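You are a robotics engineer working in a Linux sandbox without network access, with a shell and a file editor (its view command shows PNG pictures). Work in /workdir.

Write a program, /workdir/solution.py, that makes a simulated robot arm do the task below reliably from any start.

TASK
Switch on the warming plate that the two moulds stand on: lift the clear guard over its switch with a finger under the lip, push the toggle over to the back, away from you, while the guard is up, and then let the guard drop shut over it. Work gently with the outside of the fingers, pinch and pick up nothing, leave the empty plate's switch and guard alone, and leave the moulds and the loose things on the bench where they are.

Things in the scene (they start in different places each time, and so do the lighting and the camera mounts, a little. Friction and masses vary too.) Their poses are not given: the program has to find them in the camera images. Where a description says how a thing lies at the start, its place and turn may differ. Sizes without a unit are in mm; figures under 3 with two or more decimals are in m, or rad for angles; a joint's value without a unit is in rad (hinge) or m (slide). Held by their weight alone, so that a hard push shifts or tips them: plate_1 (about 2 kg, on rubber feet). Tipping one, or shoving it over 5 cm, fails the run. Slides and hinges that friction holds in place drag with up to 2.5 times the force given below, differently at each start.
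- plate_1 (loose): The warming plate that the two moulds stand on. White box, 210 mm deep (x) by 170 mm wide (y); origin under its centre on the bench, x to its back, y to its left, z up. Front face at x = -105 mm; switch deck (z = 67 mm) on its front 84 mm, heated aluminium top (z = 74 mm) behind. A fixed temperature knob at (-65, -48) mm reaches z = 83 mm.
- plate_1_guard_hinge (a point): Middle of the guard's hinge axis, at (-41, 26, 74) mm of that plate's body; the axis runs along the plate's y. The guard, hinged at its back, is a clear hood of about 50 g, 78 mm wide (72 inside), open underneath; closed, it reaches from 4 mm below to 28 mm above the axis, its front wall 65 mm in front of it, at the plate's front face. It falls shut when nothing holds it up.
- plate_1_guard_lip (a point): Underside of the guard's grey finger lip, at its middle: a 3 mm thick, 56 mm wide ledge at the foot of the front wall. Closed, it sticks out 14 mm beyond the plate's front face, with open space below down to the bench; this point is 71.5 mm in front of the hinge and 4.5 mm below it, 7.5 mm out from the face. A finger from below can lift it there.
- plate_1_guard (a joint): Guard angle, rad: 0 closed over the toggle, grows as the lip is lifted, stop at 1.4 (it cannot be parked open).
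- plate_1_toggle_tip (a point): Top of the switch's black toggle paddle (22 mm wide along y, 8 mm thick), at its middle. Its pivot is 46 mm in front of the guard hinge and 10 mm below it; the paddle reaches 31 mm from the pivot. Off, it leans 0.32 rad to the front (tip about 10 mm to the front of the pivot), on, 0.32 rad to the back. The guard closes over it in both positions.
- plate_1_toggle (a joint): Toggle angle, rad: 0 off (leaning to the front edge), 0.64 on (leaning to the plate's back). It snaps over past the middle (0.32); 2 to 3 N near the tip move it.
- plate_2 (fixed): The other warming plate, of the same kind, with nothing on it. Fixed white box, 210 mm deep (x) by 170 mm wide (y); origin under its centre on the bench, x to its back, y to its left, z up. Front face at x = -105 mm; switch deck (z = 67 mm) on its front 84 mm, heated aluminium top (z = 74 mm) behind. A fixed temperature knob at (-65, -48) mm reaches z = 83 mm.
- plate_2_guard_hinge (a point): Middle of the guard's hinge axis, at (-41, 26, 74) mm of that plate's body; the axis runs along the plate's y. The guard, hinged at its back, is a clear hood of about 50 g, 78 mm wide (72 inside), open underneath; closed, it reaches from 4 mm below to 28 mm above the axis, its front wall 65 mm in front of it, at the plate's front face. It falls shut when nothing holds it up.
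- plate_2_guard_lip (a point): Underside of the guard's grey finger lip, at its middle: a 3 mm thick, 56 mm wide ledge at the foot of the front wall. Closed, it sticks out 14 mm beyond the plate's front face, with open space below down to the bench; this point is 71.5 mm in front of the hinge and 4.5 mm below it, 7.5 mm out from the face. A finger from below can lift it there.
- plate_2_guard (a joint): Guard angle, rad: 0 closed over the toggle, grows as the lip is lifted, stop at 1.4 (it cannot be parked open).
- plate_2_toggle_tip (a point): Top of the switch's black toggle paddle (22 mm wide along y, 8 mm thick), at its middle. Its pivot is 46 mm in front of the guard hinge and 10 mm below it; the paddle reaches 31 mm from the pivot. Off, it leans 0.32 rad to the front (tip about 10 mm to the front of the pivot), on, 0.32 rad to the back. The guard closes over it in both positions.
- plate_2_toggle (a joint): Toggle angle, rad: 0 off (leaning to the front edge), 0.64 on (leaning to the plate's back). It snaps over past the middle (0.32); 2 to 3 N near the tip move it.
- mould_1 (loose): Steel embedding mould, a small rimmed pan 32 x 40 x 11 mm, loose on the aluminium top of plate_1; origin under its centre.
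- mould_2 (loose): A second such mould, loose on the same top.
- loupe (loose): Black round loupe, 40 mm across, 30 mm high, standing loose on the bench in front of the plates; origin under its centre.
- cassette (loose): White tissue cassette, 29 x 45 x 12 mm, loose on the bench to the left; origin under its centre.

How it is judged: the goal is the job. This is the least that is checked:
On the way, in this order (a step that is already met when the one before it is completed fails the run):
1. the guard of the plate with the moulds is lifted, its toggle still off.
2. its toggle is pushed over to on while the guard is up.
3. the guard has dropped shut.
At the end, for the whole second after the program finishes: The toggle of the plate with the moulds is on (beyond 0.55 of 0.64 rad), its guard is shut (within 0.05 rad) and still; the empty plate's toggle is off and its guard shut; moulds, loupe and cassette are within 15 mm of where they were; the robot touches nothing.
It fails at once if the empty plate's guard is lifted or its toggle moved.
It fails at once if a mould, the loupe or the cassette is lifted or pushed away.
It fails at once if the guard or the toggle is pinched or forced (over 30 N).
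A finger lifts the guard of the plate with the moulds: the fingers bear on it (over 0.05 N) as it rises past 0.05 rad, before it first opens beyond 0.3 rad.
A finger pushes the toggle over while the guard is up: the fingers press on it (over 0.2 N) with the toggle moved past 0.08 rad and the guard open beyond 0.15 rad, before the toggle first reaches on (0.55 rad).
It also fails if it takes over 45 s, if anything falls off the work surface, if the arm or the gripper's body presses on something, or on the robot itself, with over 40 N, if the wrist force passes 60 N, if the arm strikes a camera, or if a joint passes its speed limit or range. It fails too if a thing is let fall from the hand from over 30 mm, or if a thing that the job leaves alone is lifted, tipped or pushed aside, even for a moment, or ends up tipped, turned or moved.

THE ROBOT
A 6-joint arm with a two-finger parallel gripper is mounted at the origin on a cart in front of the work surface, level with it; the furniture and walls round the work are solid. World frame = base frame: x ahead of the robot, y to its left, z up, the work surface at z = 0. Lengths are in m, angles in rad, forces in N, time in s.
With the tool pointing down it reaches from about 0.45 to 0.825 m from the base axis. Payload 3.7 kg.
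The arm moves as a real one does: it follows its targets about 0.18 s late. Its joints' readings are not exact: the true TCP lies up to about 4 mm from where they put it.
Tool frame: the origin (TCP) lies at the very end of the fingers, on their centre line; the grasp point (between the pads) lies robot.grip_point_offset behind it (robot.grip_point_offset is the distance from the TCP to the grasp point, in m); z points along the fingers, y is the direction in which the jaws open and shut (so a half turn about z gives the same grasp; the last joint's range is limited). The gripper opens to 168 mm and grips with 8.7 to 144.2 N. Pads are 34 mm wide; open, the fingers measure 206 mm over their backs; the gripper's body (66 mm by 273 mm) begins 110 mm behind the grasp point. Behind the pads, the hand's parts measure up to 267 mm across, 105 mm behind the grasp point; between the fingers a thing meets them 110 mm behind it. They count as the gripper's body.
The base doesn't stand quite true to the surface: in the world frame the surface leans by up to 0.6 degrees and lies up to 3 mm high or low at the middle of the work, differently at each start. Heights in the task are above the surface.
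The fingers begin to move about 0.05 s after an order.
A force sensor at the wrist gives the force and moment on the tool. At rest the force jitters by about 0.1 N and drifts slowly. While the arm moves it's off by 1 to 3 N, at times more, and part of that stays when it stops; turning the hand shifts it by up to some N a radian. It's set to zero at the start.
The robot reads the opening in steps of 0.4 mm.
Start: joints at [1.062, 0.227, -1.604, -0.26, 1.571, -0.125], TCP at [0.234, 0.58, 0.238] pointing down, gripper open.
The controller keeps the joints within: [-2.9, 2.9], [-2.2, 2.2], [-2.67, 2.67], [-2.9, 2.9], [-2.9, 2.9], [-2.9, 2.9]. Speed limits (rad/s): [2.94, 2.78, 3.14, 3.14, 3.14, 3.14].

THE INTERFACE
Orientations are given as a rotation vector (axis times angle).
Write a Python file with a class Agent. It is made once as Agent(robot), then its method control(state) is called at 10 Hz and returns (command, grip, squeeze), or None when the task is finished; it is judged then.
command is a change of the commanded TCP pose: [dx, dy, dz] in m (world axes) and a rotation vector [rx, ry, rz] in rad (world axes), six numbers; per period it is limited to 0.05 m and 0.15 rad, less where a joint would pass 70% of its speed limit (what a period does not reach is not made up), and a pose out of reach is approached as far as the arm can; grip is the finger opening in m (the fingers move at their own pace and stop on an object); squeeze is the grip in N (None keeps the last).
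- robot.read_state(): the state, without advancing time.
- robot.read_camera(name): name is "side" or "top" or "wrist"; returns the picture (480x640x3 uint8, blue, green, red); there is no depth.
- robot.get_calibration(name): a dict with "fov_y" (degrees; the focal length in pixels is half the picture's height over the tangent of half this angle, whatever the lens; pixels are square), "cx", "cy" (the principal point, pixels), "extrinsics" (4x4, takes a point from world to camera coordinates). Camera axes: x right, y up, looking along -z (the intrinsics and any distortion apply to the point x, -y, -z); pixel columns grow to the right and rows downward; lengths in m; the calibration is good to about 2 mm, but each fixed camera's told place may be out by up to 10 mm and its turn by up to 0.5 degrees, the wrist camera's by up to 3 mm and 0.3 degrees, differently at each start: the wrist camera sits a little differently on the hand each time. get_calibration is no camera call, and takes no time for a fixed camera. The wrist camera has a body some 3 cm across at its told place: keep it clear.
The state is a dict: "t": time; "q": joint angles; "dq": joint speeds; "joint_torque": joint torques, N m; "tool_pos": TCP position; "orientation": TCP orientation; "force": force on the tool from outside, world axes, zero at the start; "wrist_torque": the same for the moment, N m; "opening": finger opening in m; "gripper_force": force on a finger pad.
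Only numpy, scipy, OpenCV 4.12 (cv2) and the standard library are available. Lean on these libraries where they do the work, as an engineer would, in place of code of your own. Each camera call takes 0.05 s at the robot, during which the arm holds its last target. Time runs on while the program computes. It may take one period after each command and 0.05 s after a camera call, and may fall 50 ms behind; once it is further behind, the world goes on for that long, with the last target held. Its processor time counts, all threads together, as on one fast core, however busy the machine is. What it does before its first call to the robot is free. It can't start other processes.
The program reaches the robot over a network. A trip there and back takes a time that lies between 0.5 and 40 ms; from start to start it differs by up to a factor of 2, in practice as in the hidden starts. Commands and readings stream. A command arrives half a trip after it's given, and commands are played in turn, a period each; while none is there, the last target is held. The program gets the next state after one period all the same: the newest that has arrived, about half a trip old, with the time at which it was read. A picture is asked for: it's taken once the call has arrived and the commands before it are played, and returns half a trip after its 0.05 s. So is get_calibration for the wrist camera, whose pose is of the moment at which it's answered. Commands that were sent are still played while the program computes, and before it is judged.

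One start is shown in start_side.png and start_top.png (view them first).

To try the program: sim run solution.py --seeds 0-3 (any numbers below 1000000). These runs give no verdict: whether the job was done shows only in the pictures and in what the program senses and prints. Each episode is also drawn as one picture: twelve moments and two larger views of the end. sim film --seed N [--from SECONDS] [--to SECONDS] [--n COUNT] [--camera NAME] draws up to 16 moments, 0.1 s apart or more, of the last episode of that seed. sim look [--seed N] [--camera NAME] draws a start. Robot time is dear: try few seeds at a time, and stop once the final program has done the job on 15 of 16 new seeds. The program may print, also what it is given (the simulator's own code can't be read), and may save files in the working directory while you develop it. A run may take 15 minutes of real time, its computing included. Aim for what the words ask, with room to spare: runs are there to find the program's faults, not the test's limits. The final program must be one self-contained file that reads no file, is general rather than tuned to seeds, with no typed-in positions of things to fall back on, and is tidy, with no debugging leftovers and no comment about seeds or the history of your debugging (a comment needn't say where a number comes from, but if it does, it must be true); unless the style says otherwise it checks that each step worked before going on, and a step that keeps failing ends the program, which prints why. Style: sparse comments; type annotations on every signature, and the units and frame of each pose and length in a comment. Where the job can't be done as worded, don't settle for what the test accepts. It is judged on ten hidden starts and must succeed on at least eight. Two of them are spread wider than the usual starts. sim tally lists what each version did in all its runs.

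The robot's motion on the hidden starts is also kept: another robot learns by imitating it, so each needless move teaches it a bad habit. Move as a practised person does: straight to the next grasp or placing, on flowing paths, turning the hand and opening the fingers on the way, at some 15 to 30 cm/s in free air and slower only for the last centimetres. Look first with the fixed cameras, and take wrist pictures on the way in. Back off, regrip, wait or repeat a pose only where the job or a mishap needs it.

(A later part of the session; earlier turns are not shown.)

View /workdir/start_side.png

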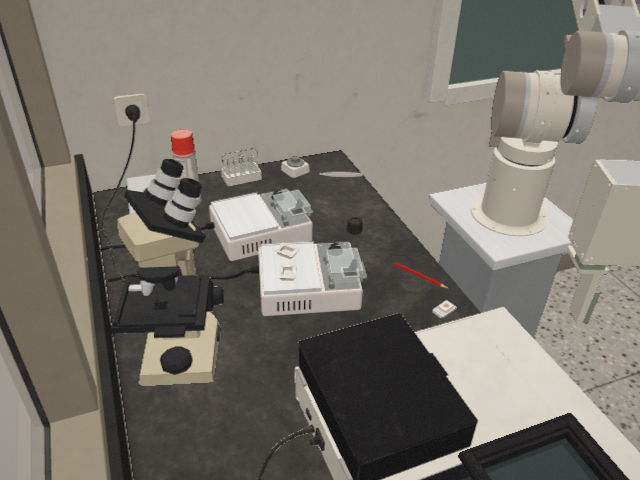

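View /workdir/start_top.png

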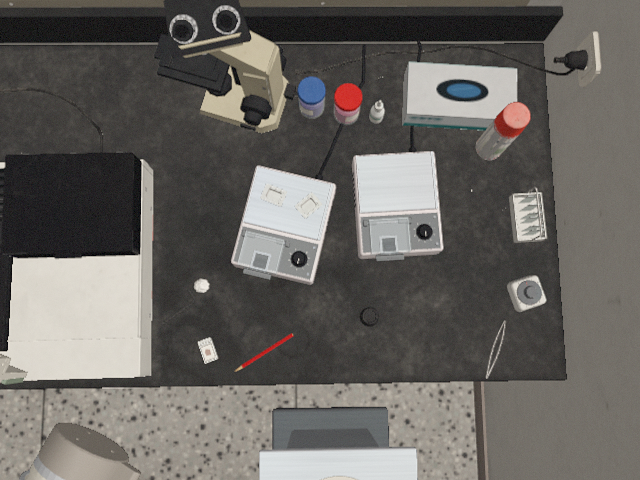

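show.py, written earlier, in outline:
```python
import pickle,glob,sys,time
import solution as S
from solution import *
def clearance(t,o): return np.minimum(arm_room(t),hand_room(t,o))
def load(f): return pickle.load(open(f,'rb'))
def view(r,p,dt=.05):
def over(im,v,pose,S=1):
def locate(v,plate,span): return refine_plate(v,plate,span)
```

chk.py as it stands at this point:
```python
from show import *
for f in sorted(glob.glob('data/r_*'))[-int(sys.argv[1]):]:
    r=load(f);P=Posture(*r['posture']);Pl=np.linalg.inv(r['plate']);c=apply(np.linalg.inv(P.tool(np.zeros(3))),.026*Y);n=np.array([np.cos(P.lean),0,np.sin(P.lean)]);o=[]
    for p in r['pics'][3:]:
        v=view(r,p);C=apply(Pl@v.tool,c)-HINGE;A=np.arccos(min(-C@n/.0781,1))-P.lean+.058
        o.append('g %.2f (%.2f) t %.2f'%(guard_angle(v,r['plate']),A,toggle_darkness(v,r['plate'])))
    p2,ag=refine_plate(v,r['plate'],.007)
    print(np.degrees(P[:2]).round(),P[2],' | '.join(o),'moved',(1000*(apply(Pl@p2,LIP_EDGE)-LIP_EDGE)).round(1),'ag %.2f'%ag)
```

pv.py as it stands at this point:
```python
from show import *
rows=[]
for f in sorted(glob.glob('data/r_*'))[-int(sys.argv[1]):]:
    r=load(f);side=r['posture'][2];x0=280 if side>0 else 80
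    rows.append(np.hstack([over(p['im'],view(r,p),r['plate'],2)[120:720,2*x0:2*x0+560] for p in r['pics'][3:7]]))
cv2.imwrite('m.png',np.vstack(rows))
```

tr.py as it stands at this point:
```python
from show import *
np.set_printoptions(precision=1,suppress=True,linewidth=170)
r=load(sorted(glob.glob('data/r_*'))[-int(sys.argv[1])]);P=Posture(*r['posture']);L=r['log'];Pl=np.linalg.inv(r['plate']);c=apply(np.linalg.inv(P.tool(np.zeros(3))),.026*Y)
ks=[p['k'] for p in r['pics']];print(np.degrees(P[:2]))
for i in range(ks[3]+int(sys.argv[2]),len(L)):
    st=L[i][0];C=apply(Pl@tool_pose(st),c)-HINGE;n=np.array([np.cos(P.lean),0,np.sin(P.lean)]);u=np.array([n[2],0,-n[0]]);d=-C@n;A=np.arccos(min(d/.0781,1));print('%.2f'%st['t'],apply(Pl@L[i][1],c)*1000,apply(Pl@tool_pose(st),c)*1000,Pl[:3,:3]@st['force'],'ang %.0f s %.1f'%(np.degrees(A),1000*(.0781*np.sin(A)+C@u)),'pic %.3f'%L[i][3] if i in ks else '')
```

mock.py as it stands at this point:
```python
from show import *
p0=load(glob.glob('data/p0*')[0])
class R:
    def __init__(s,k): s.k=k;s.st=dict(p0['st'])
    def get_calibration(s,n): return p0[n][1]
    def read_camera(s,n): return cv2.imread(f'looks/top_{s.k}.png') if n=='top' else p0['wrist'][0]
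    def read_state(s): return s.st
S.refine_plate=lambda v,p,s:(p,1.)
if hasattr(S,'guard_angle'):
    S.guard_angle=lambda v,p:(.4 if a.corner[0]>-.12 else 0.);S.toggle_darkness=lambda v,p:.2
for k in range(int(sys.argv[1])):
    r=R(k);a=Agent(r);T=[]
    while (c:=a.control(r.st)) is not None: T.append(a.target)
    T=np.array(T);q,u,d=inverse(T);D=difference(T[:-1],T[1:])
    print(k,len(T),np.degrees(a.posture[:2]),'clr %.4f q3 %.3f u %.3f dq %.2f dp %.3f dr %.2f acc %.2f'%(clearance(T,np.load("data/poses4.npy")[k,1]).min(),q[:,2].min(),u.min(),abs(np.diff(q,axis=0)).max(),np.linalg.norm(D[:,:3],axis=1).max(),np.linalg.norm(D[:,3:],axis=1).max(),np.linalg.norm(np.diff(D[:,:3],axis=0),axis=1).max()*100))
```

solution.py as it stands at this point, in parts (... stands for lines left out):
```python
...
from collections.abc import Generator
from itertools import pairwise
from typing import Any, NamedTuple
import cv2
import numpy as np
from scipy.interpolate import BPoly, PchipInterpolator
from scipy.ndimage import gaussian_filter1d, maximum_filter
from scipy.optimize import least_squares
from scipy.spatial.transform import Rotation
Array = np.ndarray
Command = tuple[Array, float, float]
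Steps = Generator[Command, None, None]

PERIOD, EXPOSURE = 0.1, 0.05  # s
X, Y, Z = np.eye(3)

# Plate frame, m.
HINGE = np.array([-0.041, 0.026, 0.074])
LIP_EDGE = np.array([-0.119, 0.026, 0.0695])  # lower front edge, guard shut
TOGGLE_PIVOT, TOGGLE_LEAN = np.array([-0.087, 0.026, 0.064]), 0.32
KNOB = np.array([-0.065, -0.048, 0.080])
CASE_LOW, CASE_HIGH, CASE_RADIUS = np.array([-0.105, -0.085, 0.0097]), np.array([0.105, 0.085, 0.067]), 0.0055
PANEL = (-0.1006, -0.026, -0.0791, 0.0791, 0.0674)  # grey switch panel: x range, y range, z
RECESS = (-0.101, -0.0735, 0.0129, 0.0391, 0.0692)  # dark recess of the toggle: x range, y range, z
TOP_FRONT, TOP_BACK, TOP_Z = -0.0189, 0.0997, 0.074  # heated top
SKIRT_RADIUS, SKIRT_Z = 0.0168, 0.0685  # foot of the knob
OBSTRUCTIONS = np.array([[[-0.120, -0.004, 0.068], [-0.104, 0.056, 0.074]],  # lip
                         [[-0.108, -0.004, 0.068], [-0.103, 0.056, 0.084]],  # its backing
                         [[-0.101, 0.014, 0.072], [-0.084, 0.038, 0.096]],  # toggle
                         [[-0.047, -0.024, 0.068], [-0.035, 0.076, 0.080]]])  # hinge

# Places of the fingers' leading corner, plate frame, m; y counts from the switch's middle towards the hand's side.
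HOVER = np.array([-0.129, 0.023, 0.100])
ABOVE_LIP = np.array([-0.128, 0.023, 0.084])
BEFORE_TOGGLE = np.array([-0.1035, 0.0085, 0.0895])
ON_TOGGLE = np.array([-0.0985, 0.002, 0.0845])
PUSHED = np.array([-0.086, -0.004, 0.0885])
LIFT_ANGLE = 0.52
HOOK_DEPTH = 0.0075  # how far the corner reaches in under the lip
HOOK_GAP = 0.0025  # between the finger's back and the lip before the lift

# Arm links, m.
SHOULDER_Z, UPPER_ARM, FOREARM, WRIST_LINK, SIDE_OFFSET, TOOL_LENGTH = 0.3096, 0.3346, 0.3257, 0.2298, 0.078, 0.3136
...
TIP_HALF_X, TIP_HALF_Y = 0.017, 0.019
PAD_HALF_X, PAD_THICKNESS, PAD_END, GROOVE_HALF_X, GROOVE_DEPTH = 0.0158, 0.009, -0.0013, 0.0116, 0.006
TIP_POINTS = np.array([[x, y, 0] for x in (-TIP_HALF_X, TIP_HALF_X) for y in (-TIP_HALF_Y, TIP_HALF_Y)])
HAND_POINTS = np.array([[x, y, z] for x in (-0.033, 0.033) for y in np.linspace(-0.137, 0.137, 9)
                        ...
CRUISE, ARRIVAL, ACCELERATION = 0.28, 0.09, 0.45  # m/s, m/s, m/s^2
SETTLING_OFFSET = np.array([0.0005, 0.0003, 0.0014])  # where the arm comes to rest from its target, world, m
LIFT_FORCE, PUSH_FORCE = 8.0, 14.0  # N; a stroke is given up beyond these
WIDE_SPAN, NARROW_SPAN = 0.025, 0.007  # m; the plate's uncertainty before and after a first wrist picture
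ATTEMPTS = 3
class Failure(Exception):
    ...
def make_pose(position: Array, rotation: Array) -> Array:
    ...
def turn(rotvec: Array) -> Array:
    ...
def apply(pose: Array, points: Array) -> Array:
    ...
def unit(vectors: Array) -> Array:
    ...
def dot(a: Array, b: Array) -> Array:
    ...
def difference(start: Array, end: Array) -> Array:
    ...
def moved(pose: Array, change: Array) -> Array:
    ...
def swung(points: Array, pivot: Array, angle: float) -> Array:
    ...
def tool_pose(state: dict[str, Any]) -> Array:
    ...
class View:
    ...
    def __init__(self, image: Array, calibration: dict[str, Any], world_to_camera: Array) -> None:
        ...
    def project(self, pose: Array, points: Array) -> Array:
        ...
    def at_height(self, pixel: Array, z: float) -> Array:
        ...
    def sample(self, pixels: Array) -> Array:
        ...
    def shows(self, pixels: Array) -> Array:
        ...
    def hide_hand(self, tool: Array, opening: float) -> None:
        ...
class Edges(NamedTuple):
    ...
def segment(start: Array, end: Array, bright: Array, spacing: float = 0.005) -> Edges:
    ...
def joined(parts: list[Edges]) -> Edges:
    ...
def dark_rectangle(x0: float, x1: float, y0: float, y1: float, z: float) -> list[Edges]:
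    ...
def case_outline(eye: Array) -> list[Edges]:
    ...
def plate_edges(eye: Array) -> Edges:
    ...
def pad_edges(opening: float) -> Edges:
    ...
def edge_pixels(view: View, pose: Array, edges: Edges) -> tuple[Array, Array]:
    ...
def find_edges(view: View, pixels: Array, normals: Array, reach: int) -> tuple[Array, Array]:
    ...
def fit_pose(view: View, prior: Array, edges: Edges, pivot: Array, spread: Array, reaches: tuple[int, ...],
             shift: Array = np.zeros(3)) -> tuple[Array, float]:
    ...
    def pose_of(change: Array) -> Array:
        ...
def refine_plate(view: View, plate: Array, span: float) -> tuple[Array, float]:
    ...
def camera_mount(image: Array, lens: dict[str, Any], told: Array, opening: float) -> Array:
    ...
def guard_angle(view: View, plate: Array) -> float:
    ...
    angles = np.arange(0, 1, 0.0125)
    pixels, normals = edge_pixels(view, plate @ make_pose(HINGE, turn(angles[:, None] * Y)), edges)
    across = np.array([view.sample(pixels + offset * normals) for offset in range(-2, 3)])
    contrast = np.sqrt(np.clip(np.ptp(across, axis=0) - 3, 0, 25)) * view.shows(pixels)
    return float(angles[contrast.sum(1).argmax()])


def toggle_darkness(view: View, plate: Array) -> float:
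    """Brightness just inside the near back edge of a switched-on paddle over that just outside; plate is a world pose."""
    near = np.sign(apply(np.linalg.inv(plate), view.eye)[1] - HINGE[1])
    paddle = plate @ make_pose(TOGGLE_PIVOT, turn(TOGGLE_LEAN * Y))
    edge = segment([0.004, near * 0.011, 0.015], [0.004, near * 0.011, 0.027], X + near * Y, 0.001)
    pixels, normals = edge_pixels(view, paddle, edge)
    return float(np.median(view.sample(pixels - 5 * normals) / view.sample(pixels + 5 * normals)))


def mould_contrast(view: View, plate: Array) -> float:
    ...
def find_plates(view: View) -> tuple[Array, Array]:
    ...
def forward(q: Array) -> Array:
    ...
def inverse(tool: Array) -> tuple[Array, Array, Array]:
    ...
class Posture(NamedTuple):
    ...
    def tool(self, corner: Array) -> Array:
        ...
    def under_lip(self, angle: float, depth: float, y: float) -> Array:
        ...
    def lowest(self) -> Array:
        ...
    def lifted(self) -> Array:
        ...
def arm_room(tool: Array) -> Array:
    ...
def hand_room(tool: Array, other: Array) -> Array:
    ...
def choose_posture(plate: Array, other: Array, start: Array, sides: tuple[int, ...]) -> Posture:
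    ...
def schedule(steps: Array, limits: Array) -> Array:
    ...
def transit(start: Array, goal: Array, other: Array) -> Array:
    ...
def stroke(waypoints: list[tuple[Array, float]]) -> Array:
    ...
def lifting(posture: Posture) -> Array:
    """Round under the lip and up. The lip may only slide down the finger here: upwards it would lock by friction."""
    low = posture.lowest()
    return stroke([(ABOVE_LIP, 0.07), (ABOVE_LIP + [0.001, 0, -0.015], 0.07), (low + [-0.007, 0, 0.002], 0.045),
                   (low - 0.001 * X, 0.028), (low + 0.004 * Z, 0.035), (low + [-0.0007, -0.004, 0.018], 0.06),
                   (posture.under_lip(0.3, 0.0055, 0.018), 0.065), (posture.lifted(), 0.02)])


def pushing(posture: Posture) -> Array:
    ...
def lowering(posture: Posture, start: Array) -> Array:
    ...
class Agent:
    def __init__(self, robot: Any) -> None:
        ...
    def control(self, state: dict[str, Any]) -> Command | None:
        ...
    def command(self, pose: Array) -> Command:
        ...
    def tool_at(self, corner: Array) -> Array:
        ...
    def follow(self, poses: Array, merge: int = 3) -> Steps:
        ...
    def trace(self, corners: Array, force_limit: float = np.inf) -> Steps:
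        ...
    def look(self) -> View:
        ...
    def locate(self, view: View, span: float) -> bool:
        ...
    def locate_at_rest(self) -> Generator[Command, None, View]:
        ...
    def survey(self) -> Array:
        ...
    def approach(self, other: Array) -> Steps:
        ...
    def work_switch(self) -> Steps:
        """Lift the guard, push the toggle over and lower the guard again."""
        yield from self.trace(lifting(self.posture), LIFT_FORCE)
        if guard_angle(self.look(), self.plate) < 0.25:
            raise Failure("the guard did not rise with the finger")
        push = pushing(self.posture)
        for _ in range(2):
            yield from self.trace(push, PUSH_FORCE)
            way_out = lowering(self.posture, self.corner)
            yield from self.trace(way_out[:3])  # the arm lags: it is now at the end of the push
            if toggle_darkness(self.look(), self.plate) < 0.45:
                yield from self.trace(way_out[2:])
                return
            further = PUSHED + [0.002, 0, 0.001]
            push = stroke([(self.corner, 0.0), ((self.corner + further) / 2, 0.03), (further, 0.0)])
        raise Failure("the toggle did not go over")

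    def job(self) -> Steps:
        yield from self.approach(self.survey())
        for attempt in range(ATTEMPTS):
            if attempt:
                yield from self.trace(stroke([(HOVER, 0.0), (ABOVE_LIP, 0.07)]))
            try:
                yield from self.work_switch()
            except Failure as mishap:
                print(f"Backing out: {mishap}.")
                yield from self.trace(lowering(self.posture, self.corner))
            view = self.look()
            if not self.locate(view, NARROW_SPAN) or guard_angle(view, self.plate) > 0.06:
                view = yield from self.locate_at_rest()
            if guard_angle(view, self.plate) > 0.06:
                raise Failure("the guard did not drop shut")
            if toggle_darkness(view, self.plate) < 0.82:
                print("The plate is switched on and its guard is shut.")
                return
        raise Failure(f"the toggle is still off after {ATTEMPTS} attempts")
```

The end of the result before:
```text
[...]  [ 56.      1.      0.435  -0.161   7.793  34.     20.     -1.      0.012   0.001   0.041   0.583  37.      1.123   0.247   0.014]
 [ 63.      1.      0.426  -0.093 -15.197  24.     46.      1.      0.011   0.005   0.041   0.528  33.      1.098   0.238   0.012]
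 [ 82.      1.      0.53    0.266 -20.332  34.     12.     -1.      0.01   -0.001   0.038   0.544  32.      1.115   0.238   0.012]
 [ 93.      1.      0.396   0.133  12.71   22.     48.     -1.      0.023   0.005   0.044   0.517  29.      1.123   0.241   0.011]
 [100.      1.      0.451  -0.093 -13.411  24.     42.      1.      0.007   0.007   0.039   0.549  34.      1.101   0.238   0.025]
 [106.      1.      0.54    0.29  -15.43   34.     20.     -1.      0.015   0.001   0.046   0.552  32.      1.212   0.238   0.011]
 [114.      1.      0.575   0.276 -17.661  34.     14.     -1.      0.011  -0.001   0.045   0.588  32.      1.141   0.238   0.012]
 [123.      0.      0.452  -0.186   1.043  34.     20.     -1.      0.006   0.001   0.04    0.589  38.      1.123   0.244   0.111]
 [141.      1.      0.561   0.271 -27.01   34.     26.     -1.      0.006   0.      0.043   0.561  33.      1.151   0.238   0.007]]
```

```bash
cd /workdir; cat > chk.py <<'E'
from show import *
np.set_printoptions(precision=1,suppress=True,linewidth=220)
for f in sorted(glob.glob('data/r_*'))[-int(sys.argv[1]):]:
    r=load(f);P=Posture(*r['posture']);L=r['log'];ks=[p['k'] for p in r['pics']];pl=L[ks[3]][2];Pl=np.linalg.inv(pl);c=apply(np.linalg.inv(P.tool(np.zeros(3))),.026*Y);o=[]
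    for p in r['pics'][3:]:
        v=view(r,p);o.append('g%.2f t%.2f'%(guard_angle(v,pl),toggle_darkness(v,pl)))
    F=np.array([Pl[:3,:3]@e[0]['force'] for e in L]);C=np.array([apply(Pl@tool_pose(e[0]),c) for e in L])*1000;pk=lambda a,b:np.linalg.norm(F[a:b+1]-F[a],axis=1).max()
    ag=[refine_plate(view(r,r['pics'][i]),L[ks[i]-1][2],s)[1] for i,s in ((2,.025),(3,.007))]
    print(f[-11:-4],np.degrees(P[:2]).round(),P[2],'|'.join(o),'moved',1000*(apply(Pl@r['plate'],LIP_EDGE)-LIP_EDGE),'ag %.2f %.2f'%tuple(ag),'A-B',1000*(apply(Pl@L[ks[2]][2],LIP_EDGE)-LIP_EDGE),'F %.1f %.1f %.1f %.1f'%(pk(0,ks[3]),pk(ks[3],ks[4]),pk(ks[4],ks[5]),pk(ks[5],len(L))),'zmin %.1f xmax %.1f'%(C[:,2].min(),C[ks[3]:,0].max()),'cpu %.2f'%max(e[3] for e in L[1:]))
E
cat solution.py dev_tail.py > dev.py; for s in 12 21 31 44; do sim run dev.py --seeds $s | grep -v -e drawn -e '^1 run' -e printed; done; python3 chk.py 4; python3 pv.py 4
```

View /workdir/m.png

```text
seed 12: ran (10.73 s, 0.12 s of it while the program computed)
  peaks (forces smoothed over 0.04 s; joint_speed as a share of its limit): {'wrist_N': 5.12, 'joint_speed': 0.34}
    The plate is switched on and its guard is shut.
    1799227588054287917.pkl
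seed 21: ran (9.54 s, 0.06 s of it while the program computed)
  peaks (forces smoothed over 0.04 s; joint_speed as a share of its limit): {'wrist_N': 5.46, 'joint_speed': 0.35}
    The plate is switched on and its guard is shut.
    1799227609218276265.pkl
seed 31: ran (10.58 s, 0.07 s of it while the program computed)
  peaks (forces smoothed over 0.04 s; joint_speed as a share of its limit): {'wrist_N': 4.75, 'joint_speed': 0.29}
    The plate is switched on and its guard is shut.
    1799227629230345268.pkl
seed 44: ran (10.45 s)
  peaks (forces smoothed over 0.04 s; joint_speed as a share of its limit): {'wrist_N': 4.82, 'joint_speed': 0.22}
    The plate is switched on and its guard is shut.
    1799227653495936582.pkl
4287917 [32. 32.] -1 g0.00 t1.21|g0.41 t1.00|g0.62 t1.01|g0.68 t0.17|g0.00 t0.63 moved [-0.1  0.   1.1] ag 0.96 0.93 A-B [ 0.4 -0.1  0.5] F 4.1 2.2 6.0 2.9 zmin 52.6 xmax -85.2 cpu 0.10
8276265 [34. 10.] -1 g0.00 t1.00|g0.43 t0.61|g0.61 t0.27|g0.00 t0.65 moved [-0.1 -0.1 -0.2] ag 0.90 0.98 A-B [-0.5 -1.2 -0.4] F 4.3 1.6 6.2 1.6 zmin 54.9 xmax -87.0 cpu 0.06
0345268 [22. 44.] 1 g0.00 t1.00|g0.41 t1.00|g0.75 t1.00|g0.78 t0.19|g0.01 t0.48 moved [-0.   0.1  1.1] ag 0.93 0.85 A-B [ 0.  -2.7 -0.5] F 3.2 2.9 6.0 1.8 zmin 44.8 xmax -85.4 cpu 0.11
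5936582 [34. 10.] -1 g0.00 t1.00|g0.41 t0.64|g0.61 t0.29|g0.01 t0.62 moved [0.5 0.1 1.3] ag 0.51 0.87 A-B [-2.3 -1.5 -2. ] F 4.3 2.2 5.3 2.6 zmin 54.4 xmax -87.0 cpu 0.09
```

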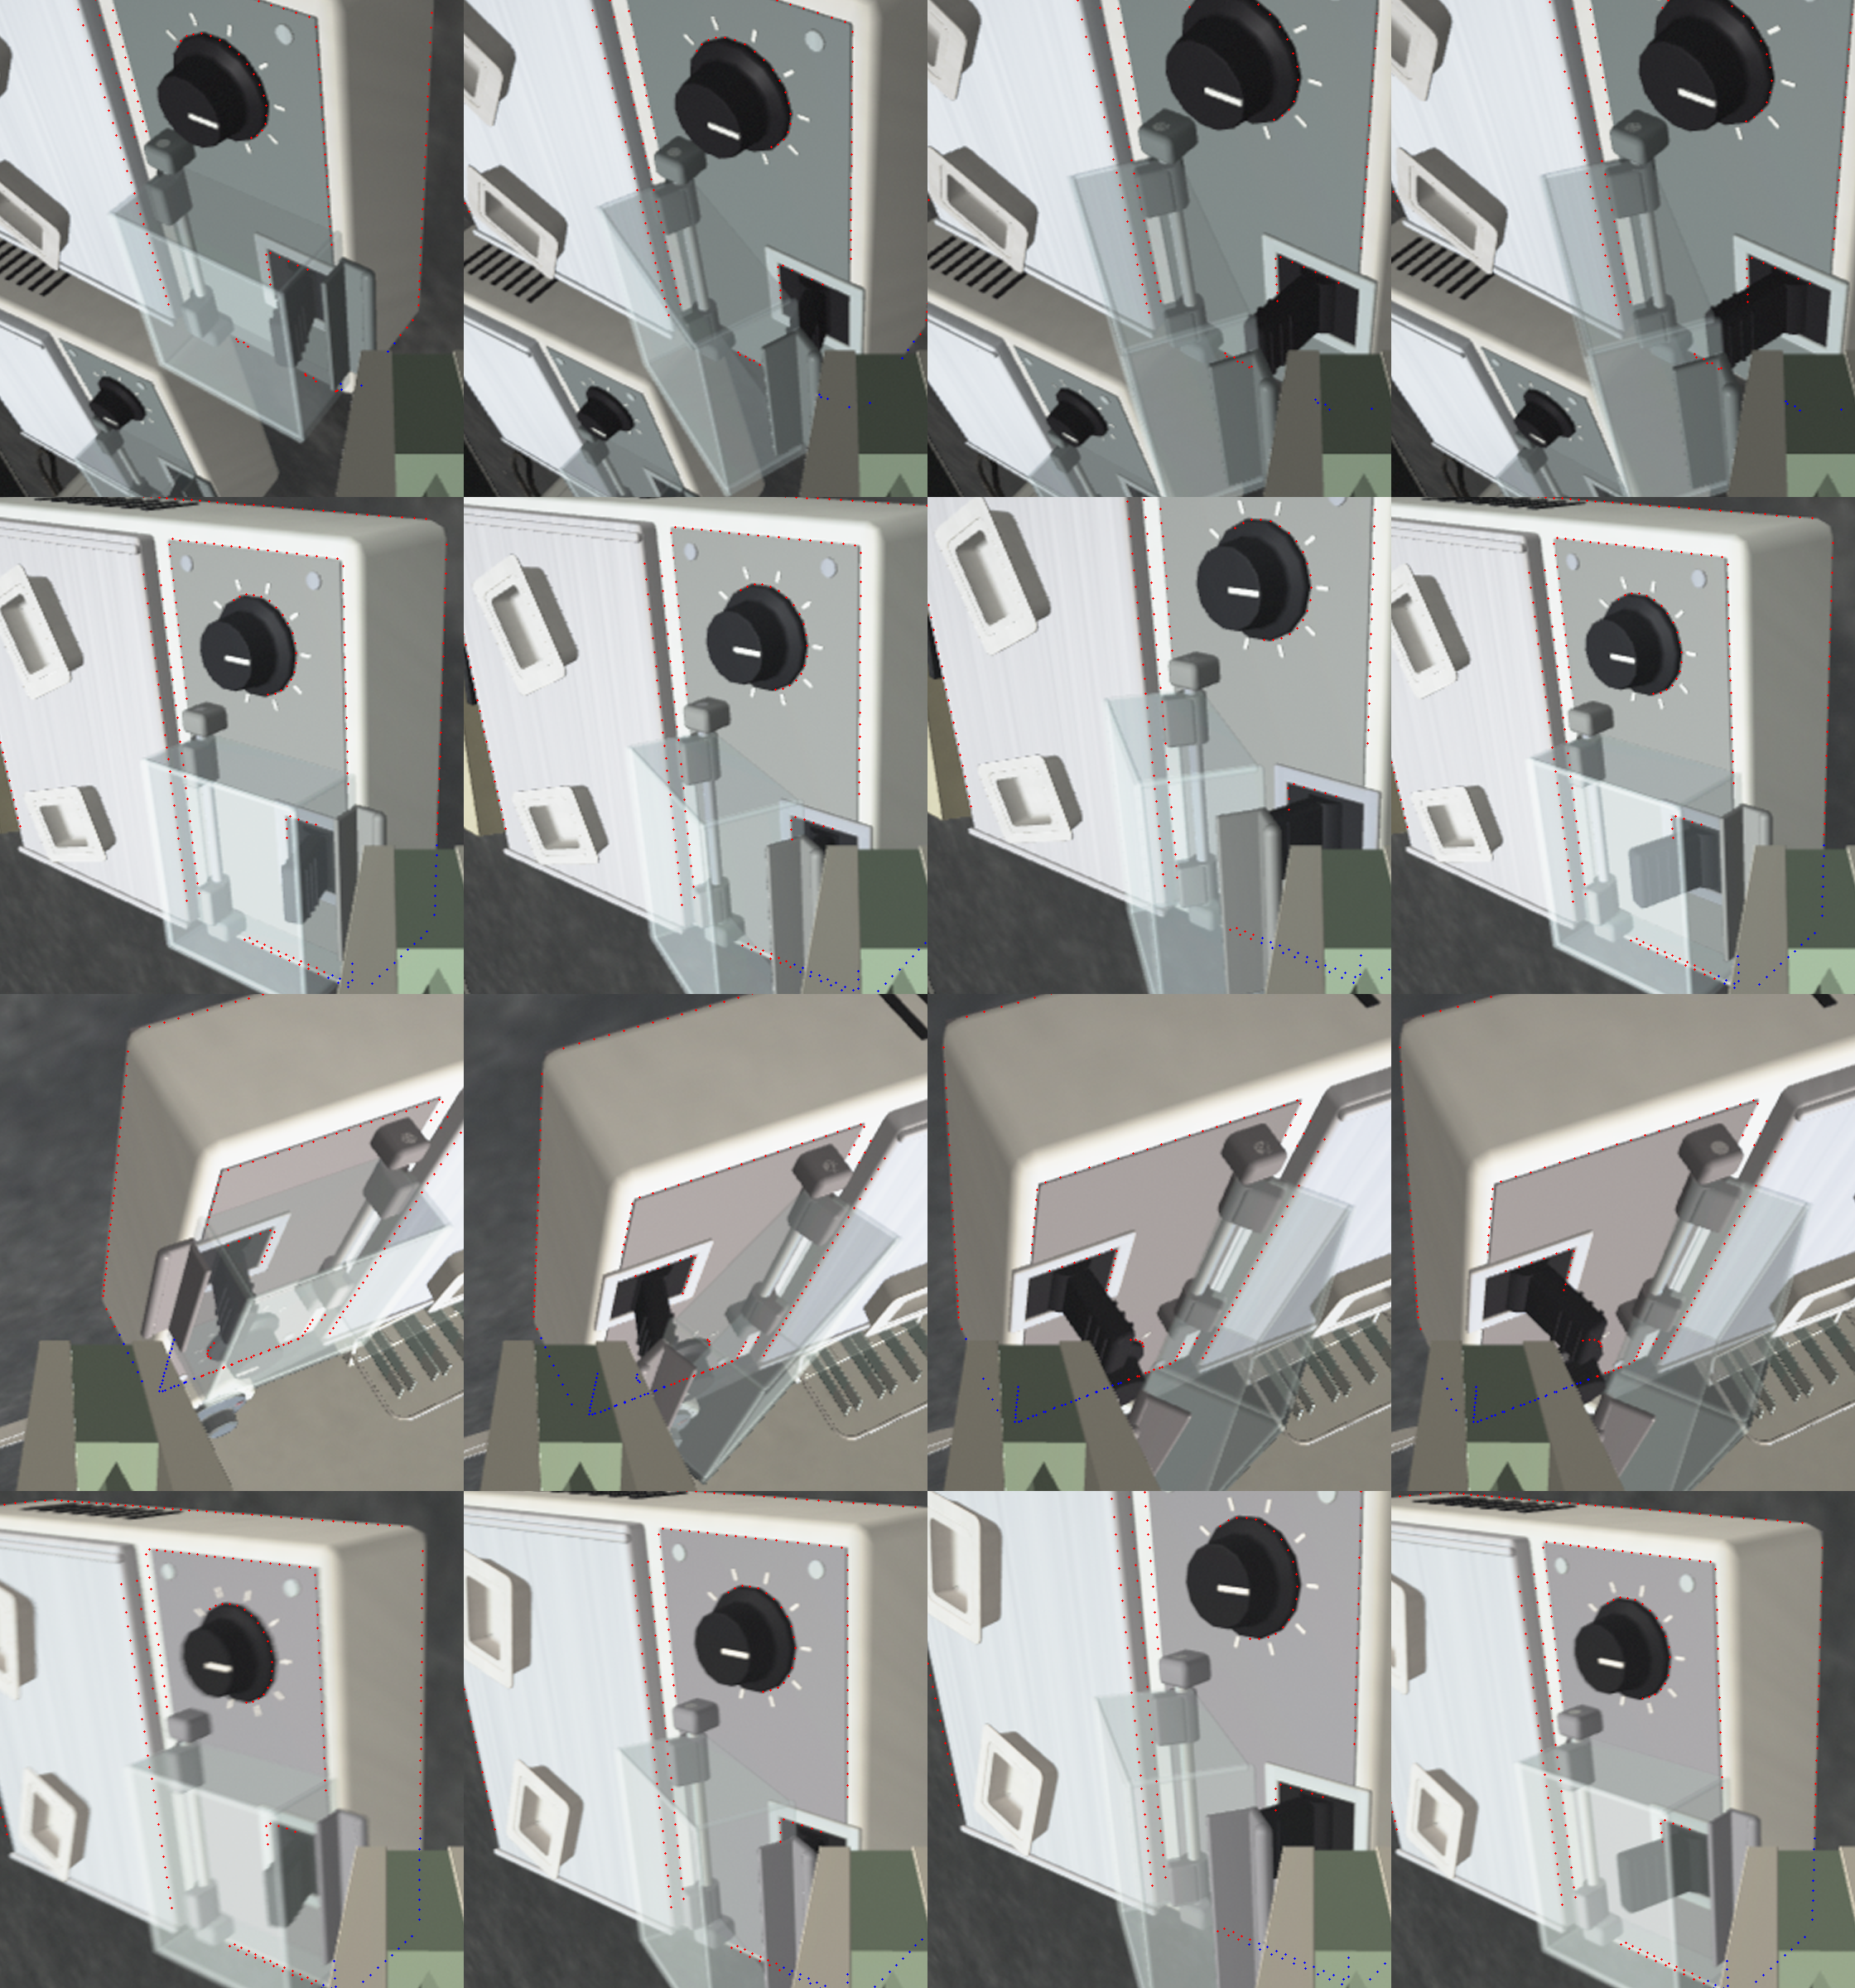

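```bash
cd /workdir; cat > tg.py <<'E'
from show import *
np.set_printoptions(precision=2,suppress=True,linewidth=220)
print(np.arange(-.05,.41,.05))
for f in sorted(glob.glob('data/r_*'))[-int(sys.argv[1]):]:
    r=load(f);pl=r['log'][r['pics'][3]['k']][2]
    for i in range(5,len(r['pics'])):
        v=view(r,r['pics'][i]);o=[]
        for a in np.arange(-.05,.41,.05): S.TOGGLE_LEAN=a;o.append(toggle_darkness(v,pl))
        print(i,np.array(o))
    print()
E
python3 tg.py 4; python3 tr.py 4 19 | head -24; python3 tr.py 2 19 | head -22; sim film --seed 12 --from 6.2 --to 7.7 --n 16 --camera wrist
```

```text
[-0.05  0.    0.05  0.1   0.15  0.2   0.25  0.3   0.35  0.4 ]
5 [0.55 0.16 0.15 0.15 0.16 0.34 1.01 1.   1.   1.  ]
6 [1.14 1.09 1.   0.37 0.17 0.17 0.17 0.17 0.29 0.97]
7 [1.02 1.   0.95 0.69 0.64 0.63 0.63 0.62 0.65 0.93]

5 [0.83 0.57 0.26 0.21 0.2  0.2  0.22 0.26 0.27 0.3 ]
6 [0.88 0.7  0.65 0.65 0.66 0.65 0.65 0.65 0.65 0.65]

5 [0.32 0.19 0.19 0.19 0.28 0.9  1.   1.   1.   1.  ]
6 [0.99 0.99 0.99 0.75 0.23 0.19 0.19 0.19 0.39 0.99]
7 [1.   1.   0.99 0.65 0.49 0.49 0.49 0.48 0.52 0.87]

5 [0.82 0.52 0.24 0.19 0.19 0.2  0.23 0.27 0.32 0.35]
6 [0.84 0.71 0.63 0.62 0.62 0.62 0.62 0.62 0.62 0.63]

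[32. 32.]
5.69 [-106.4   10.8   94.5] [-106.8    8.1   98.5] [ 0.3  0.3 -0.1] ang 57 s 9.7 
5.79 [-105.7   13.    91.6] [-106.3    8.2   98.7] [-0.6  0.5  1. ] ang 57 s 10.1 
5.89 [-104.6   15.9   88.3] [-105.8    9.1   97.4] [ 0.5 -0.1  0.9] ang 57 s 11.3 
5.99 [-102.9   19.2   85.1] [-105.6   11.5   94.3] [-0.   0.1  0.4] ang 56 s 13.0 
6.09 [-100.7   22.1   82.6] [-104.9   14.2   91. ] [-0.  -0.5  1.7] ang 55 s 15.4 
6.19 [-97.9  24.5  82.1] [-103.7   17.2   87.8] [-0.9  0.6  0.8] ang 54 s 18.3 
6.29 [-95.   26.   82.9] [-102.    20.4   84.8] [-1.4  0.4  0.7] ang 54 s 21.6 
6.39 [-92.1  27.2  84. ] [-100.    23.4   82.7] [-0.6 -0.1  0.3] ang 54 s 24.9 
6.49 [-89.3  28.4  85.1] [-97.2  25.4  82.6] [-0.6 -0.4  0.2] ang 57 s 28.1 
6.59 [-87.2  29.4  85.7] [-94.7  26.9  83.1] [-4.5 -2.9  0.3] ang 59 s 30.5 
6.69 [-86.5  29.7  86. ] [-92.   28.1  84.2] [-2.9 -2.3  0.9] ang 61 s 32.7 
6.79 [-88.4  28.8  86. ] [-89.1  29.3  85.5] [-0.9 -0.   0.5] ang 64 s 34.8 
6.89 [-93.5  26.1  86.1] [-87.3  30.2  86.1] [0.3 0.5 0.4] ang 65 s 36.0 
6.99 [-93.1  26.3  86.2] [-87.5  30.4  86.1] [1.6 1.4 0.6] ang 65 s 35.9 pic 0.011
7.15 [-92.   26.7  86.3] [-90.8  27.2  87.3] [-0.8 -0.2  0.3] ang 63 s 32.0 
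7.25 [-90.2  27.5  86.4] [-91.5  25.4  88.3] [-0.2  0.1  1.3] ang 63 s 30.8 
7.35 [-87.8  28.4  86.7] [-91.7  25.8  87.9] [-0.   0.3  0.9] ang 63 s 30.9 
7.45 [-85.9  29.2  86.8] [-91.1  26.8  87.2] [-0.1 -0.4  1.1] ang 63 s 31.9 
7.55 [-84.8  29.6  86.9] [-89.8  28.3  86.4] [0.5 0.2 0.2] ang 64 s 33.5 
7.65 [-84.5  29.7  87. ] [-87.9  29.5  86.4] [-0.4  0.3  0.9] ang 65 s 35.4 
7.75 [-86.2  28.9  87. ] [-86.1  30.1  86.7] [-0.3  0.5  0.6] ang 66 s 36.8 
7.85 [-91.   26.5  87. ] [-85.1  30.3  87. ] [0.3 0.4 0.7] ang 67 s 37.5 
7.95 [-96.5  23.9  87.3] [-85.4  30.3  87. ] [0.9 0.8 0.6] ang 67 s 37.2 pic 0.027
[22. 44.]
5.57 [-106.7   43.4   95. ] [-109.8   43.8   86.9] [-0.7  0.4 -0.4] ang 41 s 13.5 
5.67 [-106.5   41.6   93.3] [-108.5   43.8   90.6] [-0.7  0.7 -0.8] ang 44 s 13.4 pic 0.010
5.83 [-105.9   39.    91.2] [-106.9   43.7   94.5] [-0.1  0.7 -0.3] ang 47 s 13.3 
5.92 [-104.7   35.8   88.5] [-106.    43.2   95.1] [-2.9  1.6  0. ] ang 48 s 14.0 
6.03 [-103.    32.3   85.5] [-105.1   41.5   94. ] [-0.6  0.4 -0.5] ang 48 s 15.8 
6.12 [-100.8   29.3   82.8] [-104.8   38.4   91. ] [-1.   1.2 -1.1] ang 47 s 17.9 
6.22 [-98.1  26.8  82.1] [-103.8   35.1   87.8] [-0.6  1.1 -0.2] ang 47 s 20.9 
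6.33 [-95.   25.3  82.9] [-102.4   31.8   84.6] [-1.6  0.3  0.4] ang 47 s 24.6 
6.42 [-92.1  24.   84. ] [-101.1   28.5   81.8] [-1.5  1.2 -1.3] ang 47 s 27.8 
6.53 [-89.3  22.8  85.1] [-98.7  26.2  81.2] [-3.6  1.6 -0.7] ang 49 s 31.0 
6.62 [-87.1  21.8  85.8] [-95.  25.  83.] [-6.   3.3 -0.4] ang 53 s 34.0 
6.72 [-86.4  21.4  86. ] [-91.6  24.1  84.8] [-3.3  2.6 -1.7] ang 57 s 36.3 
6.83 [-88.2  22.3  86. ] [-88.8  23.1  86.1] [-1.3  1.  -1.1] ang 59 s 38.1 
6.92 [-93.   24.8  85.9] [-87.2  22.1  86.6] [-0.6  0.5 -0.6] ang 61 s 39.2 
7.03 [-92.5  24.6  86. ] [-87.2  22.   86.6] [-0.1  0.3 -0.7] ang 61 s 39.1 pic 0.014
7.19 [-91.1  24.1  86.2] [-90.9  24.1  87. ] [-0.5  1.1 -0.6] ang 58 s 35.4 
7.29 [-88.7  23.1  86.5] [-91.4  25.1  87.8] [-0.1  0.3 -0.1] ang 58 s 34.5 
7.39 [-86.3  22.2  86.8] [-91.6  24.9  87.3] [-0.8  0.7  0. ] ang 58 s 34.6 
7.49 [-84.9  21.6  86.9] [-90.6  24.1  86.9] [-1.6  1.3 -0.5] ang 58 s 35.8 
7.59 [-84.4  21.4  87. ] [-88.3  23.1  87. ] [ 0.   0.6 -0.7] ang 60 s 37.9 
7.69 [-86.2  22.4  87. ] [-86.4  22.1  87. ] [-0.3  0.9 -0.6] ang 62 s 39.6 
picture: /workdir/pics/part_1_12.png
```

```bash
cd /workdir; python3 - <<'E'
s=open('solution.py').read()
s=s.replace("PUSHED = np.array([-0.086, -0.004, 0.0885])","PUSHED = np.array([-0.084, -0.004, 0.089])").replace("ON_TOGGLE = np.array([-0.0985, 0.002, 0.0845])","ON_TOGGLE = np.array([-0.0975, 0.002, 0.085])")
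s=s.replace("-0.129, 0.023, 0.100","-0.129, 0.024, 0.100").replace("-0.128, 0.023, 0.084","-0.128, 0.024, 0.084").replace("[-0.0007, -0.004, 0.018]","[-0.0007, -0.0035, 0.018]").replace("(0.3, 0.0055, 0.018)","(0.3, 0.0055, 0.02)")
s=s.replace('''def toggle_darkness(view: View, plate: Array) -> float:
    """Brightness just inside the near back edge of a switched-on paddle over that just outside; plate is a world pose."""''','''def paddle_shade(view: View, plate: Array, lean: float) -> float:
    """Brightness just inside the toggle's near back edge over that just outside, if it leans back by lean.

    The ratio is low only if the black paddle is there. plate is a world pose.
    """''').replace("turn(TOGGLE_LEAN * Y)","turn(lean * Y)")
s=s.replace("toggle_darkness(self.look(), self.plate) < 0.45","paddle_shade(self.look(), self.plate, TOGGLE_SNAPPING) < 0.45").replace("toggle_darkness(view, self.plate) < 0.82","paddle_shade(view, self.plate, TOGGLE_ON) < 0.82")
s=s.replace("TOGGLE_PIVOT, TOGGLE_LEAN = np.array([-0.087, 0.026, 0.064]), 0.32","TOGGLE_PIVOT = np.array([-0.087, 0.026, 0.064])\nTOGGLE_SNAPPING, TOGGLE_ON = 0.2, 0.32  # the paddle's lean to the back, rad")
open('solution.py','w').write(s)
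E
sed -i 's/toggle_darkness(v,pl)/paddle_shade(v,pl,.2 if p is r["pics"][5] else .32)/' chk.py; sed -i 's/S.toggle_darkness=lambda v,p:/S.paddle_shade=lambda v,p,l:/' mock.py
cat > pa.py <<'E'
from show import *
o=[]
for f in sorted(glob.glob('data/r_*'))[-int(sys.argv[1]):]:
    r=load(f);p=r['pics'][2];o.append(over(p['im'],view(r,p),r['log'][p['k']][2]));print((apply(r['log'][0][2],LIP_EDGE)-apply(r['plate'],LIP_EDGE))*1000)
n=2 if len(o)==4 else 3
cv2.imwrite('m.png',np.vstack([np.hstack(o[i:i+n]) for i in range(0,len(o),n)]))
E
python3 pa.py 4
```

View /workdir/m.png

```text
[1.3313 6.7635 0.1355]
[12.1061 11.1595  2.367 ]
[12.8646  3.7782  3.0832]
[8.963  2.7669 0.4683]
```

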